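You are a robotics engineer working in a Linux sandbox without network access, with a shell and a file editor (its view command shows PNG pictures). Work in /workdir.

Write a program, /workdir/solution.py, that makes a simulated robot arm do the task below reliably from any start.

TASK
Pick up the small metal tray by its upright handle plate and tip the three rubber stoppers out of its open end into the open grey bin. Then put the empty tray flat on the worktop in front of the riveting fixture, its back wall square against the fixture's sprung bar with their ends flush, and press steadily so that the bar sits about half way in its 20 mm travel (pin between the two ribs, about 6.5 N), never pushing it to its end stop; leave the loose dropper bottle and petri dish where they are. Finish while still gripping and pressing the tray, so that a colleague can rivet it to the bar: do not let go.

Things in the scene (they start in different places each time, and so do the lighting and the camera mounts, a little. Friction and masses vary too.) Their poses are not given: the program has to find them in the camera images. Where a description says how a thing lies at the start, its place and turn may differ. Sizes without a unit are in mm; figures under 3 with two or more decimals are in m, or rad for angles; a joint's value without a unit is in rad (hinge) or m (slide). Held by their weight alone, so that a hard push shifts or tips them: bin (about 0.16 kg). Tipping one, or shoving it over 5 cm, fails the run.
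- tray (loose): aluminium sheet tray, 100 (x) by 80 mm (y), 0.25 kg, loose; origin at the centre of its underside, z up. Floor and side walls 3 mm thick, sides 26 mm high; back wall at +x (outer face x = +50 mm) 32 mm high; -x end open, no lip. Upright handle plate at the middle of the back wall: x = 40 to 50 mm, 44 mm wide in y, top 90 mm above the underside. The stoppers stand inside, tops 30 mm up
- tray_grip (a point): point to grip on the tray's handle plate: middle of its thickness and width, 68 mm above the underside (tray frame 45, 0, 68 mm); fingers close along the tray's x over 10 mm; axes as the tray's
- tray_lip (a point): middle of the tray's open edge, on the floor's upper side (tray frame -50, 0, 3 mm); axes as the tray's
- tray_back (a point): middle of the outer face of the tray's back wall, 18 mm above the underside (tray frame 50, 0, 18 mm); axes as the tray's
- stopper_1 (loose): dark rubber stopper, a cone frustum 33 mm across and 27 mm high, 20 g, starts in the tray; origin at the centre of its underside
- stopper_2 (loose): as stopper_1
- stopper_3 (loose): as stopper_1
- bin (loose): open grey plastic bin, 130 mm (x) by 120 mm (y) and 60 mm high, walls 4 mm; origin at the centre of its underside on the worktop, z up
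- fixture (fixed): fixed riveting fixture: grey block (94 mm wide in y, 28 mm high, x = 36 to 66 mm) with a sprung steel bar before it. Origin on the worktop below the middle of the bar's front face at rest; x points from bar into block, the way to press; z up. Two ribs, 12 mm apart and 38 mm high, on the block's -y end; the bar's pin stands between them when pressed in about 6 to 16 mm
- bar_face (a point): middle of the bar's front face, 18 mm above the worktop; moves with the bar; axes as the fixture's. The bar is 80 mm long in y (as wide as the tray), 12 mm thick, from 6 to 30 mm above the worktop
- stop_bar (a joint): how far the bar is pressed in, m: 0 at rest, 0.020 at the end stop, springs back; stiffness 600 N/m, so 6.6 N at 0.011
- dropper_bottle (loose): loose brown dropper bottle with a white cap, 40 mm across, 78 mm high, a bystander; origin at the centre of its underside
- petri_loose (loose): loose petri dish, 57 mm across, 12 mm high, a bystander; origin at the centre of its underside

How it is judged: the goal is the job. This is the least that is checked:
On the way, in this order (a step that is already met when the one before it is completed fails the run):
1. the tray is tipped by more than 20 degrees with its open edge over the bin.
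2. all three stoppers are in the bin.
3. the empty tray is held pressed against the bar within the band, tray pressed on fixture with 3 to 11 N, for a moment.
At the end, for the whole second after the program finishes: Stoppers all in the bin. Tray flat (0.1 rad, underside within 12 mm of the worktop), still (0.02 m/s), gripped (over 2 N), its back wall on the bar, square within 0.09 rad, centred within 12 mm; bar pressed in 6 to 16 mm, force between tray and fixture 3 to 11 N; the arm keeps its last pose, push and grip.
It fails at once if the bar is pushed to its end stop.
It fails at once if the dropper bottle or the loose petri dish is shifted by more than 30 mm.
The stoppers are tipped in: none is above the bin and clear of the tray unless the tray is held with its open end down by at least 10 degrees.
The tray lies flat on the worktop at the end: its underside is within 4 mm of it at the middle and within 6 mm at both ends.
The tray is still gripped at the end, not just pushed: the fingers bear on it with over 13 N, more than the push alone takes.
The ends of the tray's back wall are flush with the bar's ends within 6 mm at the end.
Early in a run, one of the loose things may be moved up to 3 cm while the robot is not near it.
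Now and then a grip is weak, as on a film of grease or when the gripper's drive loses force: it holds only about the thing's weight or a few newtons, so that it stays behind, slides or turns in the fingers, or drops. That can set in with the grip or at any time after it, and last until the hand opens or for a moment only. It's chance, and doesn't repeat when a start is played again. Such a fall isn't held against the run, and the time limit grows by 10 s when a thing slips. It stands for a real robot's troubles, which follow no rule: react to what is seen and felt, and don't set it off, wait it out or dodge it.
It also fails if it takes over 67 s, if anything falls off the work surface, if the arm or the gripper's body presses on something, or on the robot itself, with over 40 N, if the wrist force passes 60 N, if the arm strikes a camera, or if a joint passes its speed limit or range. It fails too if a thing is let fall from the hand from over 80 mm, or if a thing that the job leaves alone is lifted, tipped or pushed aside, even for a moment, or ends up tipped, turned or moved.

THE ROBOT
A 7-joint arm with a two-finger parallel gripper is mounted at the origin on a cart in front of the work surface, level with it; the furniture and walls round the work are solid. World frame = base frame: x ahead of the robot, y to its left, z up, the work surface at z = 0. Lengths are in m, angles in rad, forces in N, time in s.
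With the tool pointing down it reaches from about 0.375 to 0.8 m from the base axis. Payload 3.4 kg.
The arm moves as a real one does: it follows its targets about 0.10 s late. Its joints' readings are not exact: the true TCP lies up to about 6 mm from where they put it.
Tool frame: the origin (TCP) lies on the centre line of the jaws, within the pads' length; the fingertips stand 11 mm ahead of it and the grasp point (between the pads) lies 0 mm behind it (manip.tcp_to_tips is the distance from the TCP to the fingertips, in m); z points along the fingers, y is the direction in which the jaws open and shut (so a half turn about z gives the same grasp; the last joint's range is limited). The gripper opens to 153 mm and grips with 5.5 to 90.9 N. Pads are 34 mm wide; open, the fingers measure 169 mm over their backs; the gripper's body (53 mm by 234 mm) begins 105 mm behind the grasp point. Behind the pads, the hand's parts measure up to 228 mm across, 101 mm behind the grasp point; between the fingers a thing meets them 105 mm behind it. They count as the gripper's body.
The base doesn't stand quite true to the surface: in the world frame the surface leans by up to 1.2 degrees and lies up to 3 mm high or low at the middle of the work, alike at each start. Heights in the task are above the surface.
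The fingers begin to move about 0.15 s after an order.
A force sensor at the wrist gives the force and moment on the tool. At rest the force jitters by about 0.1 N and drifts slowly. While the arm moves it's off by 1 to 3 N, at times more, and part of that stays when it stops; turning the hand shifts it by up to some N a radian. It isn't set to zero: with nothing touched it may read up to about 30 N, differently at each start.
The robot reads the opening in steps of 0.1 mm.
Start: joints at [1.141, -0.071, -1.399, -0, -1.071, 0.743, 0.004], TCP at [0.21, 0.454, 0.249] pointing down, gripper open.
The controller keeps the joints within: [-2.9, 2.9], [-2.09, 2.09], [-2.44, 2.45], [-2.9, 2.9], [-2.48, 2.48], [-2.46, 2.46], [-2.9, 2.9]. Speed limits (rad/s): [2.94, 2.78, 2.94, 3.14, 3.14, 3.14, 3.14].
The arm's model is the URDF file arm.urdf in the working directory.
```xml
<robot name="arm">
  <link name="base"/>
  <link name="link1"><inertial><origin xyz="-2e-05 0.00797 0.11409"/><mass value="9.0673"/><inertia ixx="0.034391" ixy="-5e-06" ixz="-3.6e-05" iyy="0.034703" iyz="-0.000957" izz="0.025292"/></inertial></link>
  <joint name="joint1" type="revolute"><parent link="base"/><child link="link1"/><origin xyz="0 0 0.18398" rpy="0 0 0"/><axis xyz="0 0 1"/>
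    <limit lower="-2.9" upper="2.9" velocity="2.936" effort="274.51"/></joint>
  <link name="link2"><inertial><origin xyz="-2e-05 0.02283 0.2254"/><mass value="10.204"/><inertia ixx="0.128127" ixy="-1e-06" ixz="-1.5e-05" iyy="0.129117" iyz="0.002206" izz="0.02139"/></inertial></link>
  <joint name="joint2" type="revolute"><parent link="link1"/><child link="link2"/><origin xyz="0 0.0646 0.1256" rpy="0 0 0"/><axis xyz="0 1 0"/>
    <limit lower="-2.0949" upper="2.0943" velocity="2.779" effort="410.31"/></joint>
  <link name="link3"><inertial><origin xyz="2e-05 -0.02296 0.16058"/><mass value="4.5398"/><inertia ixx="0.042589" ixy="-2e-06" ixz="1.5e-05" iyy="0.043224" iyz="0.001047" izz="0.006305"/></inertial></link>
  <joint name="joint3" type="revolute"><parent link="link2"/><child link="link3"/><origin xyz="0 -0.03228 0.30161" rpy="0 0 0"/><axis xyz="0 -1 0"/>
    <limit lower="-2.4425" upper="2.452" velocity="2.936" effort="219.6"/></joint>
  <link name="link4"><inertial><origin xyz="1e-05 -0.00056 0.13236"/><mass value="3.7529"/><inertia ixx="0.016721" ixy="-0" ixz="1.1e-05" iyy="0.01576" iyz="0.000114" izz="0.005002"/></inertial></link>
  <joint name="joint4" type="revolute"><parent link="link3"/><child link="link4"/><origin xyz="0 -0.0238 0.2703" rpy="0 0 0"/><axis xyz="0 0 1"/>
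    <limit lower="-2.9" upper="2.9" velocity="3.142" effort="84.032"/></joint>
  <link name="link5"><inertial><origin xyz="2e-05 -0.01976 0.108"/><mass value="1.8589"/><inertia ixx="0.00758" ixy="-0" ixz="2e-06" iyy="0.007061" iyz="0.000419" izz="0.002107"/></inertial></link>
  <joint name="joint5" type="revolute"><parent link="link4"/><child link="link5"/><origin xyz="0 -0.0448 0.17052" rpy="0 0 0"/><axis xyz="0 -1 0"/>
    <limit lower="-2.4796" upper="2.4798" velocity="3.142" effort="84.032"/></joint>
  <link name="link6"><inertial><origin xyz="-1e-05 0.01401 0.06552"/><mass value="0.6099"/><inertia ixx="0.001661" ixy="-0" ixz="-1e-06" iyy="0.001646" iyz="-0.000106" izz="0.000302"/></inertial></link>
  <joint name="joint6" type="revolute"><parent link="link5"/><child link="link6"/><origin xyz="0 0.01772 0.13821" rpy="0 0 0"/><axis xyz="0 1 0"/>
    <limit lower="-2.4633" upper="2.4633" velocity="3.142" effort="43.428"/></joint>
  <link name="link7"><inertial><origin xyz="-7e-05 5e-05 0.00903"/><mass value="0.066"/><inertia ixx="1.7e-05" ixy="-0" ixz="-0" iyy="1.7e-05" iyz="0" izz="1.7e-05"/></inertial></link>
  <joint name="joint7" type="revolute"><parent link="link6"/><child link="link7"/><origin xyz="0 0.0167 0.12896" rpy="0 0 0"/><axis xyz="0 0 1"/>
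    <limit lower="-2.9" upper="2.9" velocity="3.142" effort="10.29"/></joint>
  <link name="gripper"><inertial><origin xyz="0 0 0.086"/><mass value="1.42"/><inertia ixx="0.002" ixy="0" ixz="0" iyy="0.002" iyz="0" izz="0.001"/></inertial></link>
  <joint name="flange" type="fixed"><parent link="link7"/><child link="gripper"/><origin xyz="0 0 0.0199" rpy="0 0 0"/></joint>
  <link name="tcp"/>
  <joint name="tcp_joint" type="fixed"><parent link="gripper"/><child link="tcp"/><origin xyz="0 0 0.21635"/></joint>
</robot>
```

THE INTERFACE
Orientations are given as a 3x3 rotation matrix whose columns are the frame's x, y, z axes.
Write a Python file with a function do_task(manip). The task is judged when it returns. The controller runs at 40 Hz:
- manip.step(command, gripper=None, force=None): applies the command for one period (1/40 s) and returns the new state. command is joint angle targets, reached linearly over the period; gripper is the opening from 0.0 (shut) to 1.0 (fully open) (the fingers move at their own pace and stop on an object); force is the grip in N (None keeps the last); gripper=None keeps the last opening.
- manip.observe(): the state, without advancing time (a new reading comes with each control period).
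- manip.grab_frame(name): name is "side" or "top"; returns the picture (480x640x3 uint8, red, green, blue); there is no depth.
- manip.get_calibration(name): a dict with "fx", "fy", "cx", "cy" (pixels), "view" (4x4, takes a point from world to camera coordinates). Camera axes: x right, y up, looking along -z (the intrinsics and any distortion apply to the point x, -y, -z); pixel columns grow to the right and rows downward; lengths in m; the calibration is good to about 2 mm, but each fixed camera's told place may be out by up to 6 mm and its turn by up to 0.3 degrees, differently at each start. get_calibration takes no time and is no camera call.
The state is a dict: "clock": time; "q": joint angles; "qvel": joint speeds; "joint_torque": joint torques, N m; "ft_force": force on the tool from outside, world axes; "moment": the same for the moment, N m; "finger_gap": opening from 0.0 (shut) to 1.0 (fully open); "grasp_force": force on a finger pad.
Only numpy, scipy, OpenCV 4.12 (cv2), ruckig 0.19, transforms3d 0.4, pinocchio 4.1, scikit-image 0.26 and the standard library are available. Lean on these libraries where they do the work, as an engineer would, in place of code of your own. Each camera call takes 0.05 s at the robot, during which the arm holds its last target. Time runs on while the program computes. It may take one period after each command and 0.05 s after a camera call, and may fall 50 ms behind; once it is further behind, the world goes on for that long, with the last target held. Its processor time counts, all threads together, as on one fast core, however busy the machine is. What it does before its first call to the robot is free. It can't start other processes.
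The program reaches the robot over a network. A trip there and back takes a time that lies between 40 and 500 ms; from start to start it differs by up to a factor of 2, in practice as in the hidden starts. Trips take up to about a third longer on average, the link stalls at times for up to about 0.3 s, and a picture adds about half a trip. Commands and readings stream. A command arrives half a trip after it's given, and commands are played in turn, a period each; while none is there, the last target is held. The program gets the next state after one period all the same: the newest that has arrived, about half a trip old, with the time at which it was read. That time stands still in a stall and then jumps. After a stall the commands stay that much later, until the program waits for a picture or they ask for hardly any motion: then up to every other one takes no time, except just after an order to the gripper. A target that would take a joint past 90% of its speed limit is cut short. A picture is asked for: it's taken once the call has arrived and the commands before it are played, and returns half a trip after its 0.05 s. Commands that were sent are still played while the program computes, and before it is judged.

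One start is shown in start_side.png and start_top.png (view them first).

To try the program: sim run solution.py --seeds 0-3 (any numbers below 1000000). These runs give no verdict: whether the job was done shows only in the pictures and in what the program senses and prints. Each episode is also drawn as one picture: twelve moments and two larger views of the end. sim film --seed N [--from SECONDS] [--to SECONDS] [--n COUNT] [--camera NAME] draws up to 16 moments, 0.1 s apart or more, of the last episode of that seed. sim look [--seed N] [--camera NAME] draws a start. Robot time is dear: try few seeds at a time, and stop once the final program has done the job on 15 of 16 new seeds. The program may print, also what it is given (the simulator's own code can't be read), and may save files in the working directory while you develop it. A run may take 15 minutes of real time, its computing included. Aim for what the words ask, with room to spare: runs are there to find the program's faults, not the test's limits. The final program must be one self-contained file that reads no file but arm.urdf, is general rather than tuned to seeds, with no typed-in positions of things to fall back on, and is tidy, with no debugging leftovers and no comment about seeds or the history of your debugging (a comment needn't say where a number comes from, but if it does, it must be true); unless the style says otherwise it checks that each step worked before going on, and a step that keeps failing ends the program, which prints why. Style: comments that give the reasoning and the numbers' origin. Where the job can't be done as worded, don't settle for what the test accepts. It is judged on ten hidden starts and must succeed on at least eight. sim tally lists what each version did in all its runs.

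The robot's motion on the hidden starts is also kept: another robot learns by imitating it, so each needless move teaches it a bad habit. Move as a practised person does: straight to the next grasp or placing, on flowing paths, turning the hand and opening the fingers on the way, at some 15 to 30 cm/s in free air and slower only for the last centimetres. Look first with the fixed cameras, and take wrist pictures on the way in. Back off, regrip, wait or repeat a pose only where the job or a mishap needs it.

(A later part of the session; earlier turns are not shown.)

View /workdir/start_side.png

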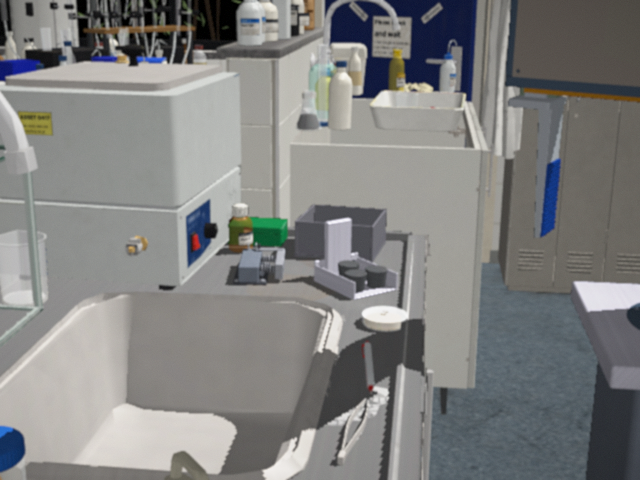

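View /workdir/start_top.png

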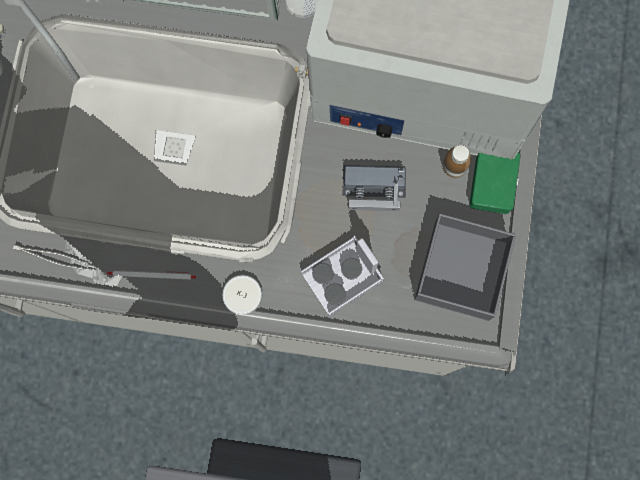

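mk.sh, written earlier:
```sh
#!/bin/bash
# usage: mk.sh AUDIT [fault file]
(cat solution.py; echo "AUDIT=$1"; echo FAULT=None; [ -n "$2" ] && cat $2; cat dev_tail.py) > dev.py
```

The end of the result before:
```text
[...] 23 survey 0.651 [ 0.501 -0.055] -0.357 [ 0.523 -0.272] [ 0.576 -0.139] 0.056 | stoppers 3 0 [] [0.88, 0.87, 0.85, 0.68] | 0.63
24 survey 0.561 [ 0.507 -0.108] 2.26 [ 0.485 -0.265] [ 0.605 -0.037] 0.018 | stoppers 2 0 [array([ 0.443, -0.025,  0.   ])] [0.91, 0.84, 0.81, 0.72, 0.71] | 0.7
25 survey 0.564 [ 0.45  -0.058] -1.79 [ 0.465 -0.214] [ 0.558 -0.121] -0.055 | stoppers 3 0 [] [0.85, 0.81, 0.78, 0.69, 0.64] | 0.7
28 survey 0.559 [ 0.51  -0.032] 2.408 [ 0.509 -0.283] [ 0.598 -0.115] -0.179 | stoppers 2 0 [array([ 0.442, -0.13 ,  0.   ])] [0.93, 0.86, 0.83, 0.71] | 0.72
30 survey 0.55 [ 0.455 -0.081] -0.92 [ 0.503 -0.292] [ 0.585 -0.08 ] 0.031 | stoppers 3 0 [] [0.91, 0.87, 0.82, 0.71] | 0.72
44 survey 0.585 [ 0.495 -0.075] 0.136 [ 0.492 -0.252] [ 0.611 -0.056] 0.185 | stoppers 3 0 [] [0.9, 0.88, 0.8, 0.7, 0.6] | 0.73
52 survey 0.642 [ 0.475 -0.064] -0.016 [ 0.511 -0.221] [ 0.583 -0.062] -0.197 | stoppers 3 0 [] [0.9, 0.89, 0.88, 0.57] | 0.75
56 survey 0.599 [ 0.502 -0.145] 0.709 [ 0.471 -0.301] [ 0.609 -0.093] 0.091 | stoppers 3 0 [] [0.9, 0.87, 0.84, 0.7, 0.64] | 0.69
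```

```bash
cd /workdir; ./mk.sh 1; sim run dev.py --seeds 4-5
```

```text
seed 4: ran (48.68 s, 2.2 s of it while the program computed)
  peaks (forces smoothed over 0.04 s; joint_speed as a share of its limit): {'wrist_N': 13.13, 'joint_speed': 0.74}
  printed:
     0.32 survey 0.616 [ 0.463 -0.125] 1.217 [ 0.453 -0.288] [ 0.591 -0.054] -0.163
     0.32 stoppers 3 0 [] [0.92, 0.92, 0.9, 0.58]
     3.88 hand 0.429 [-6.515 -0.    -3.047]
     3.88 follow 0.511 0.525 [  0.583 -11.868] 0.01
     6.08 held 0.554 0.469 [-5.832 -0.807  0.672] -0.001
     6.08 follow 0.364 0.629 [18.047 -8.773] 0.022
     8.94 hand 0.484 [-1.545  2.134  0.149]
     8.94 held 0.549 0.53 [-0.737 -0.301  2.338] 0.042
    12.76 touch [531.748 -44.17    0.733]
    12.97 held 0.45 0.279 [-4.76  -1.018  2.352] 0.046
    12.97 dark 0.0 depth -0.016
    14.66 held 0.444 0.265 [-5.411 -1.772  1.85 ] 0.062
    Trying again: the tray has slipped in the fingers.
    17.82 survey 0.531 [ 0.534 -0.045] -0.166 [ 0.471 -0.296] [ 0.591 -0.054] -0.163
    17.82 stoppers 0 3 [] [0.85, 0.85, 0.81, 0.59]
    19.62 hand 0.513 [-1.513 -0.    -3.088]
    19.62 follow 0.472 0.479 [ 0.411 -7.622] 0.006
    21.57 held 0.486 0.434 [1.585 0.142 2.73 ] 0.007
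    22.85 touch [531.748 -44.17    0.609]
    23.07 held 0.471 0.382 [-0.51   0.067  2.707] 0.009
    23.07 dark 0.0 depth -0.01
    24.59 held 0.439 0.319 [-0.486 -0.496  2.129] 0.032
    24.69 press 6.747 8.35 -1.169 [-7.95   3.111  8.438]
    Trying again: a push of 8.3 N does not go with a depth of 7 mm.
    27.78 survey 0.542 [ 0.535 -0.047] -0.166 [ 0.471 -0.296] [ 0.591 -0.054] -0.163
    27.78 stoppers 0 3 [] [0.85, 0.85, 0.82, 0.57]
    29.62 hand 0.51 [-0.79  -0.    -2.727]
    29.62 follow 0.475 0.493 [ 0.948 -4.742] 0.012
    31.55 held 0.486 0.443 [ 1.325 -0.819  3.087] -0.002
    32.30 touch [531.751 -44.17    1.955]
    32.52 held 0.441 0.347 [ 8.421 -0.09   2.811] 0.003
    32.52 dark 0.0 depth -0.002
    33.89 held 0.489 0.25 [ 6.117 -0.692  2.157] 0.088
    Trying again: the tray has slipped in the fingers.
    36.80 survey 0.477 [ 0.542 -0.047] -0.167 [ 0.471 -0.296] [ 0.591 -0.054] -0.163
    36.80 stoppers 0 3 [] [0.85, 0.85, 0.82, 0.57]
    38.61 hand 0.527 [-0.613  0.    -2.917]
    38.61 follow 0.483 0.487 [ 0.525 -6.748] 0.015
    40.57 held 0.482 0.442 [ 2.078 -0.156  2.833] 0.005
    41.82 touch [531.749 -44.17    0.546]
    42.02 held 0.48 0.385 [-0.503 -0.086  2.67 ] 0.008
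    42.02 dark 0.0 depth -0.01
    43.54 held 0.444 0.331 [-0.542 -0.832  1.834] 0.024
    43.65 press 7.866 6.886 -0.899 [-6.633  2.103  6.192]
    Holding the tray on the bar: 7.9 mm in, 6.9 N.
    43.65 finished True
    44.15 after [-6.607  2.203  6.124]
    47.27 AUDIT depth,lateral,yaw 11.569 -2.342 0.105 0.612 in bin 3
    runs/r1799221461355470208.pkl
seed 5: ran (21.07 s, 1.0 s of it while the program computed)
  peaks (forces smoothed over 0.04 s; joint_speed as a share of its limit): {'wrist_N': 11.18, 'joint_speed': 0.72}
  printed:
     0.37 survey 0.563 [ 0.54  -0.114] -1.41 [ 0.481 -0.27 ] [ 0.612 -0.073] -0.088
     0.37 stoppers 3 0 [] [0.93, 0.91, 0.84, 0.65]
     4.24 hand 0.461 [-2.886 -0.    -2.893]
     4.24 follow 0.435 0.445 [ 0.572 -0.084] 0.016
     6.25 held 0.436 0.398 [0.887 0.84  2.142] -0.028
     6.25 follow 0.495 0.664 [-25.412   0.222] 0.014
    10.16 hand 0.465 [ 0.02   0.408 -1.044]
    10.16 held 0.617 0.456 [ 1.605 -0.482  2.366] 0.017
    13.91 touch [552.254 -68.186   0.864]
    14.16 held 0.565 0.406 [-1.7   -0.937 -2.618] 0.024
    14.16 dark 0.0 depth -0.012
    15.76 held 0.551 0.371 [-2.096  0.176 -2.428] 0.032
    15.86 press 8.322 6.565 -0.822 [-6.547  0.492  4.43 ]
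    Holding the tray on the bar: 8.3 mm in, 6.6 N.
    15.86 finished True
    16.36 after [-6.571  0.505  4.387]
    19.68 AUDIT depth,lateral,yaw 10.145 1.007 0.569 0.623 in bin 3
    runs/r1799221366682924243.pkl
seed 4 drawn, picture: /workdir/pics/film_27_4.png
seed 5 drawn, picture: /workdir/pics/film_27_5.png
2 run
```

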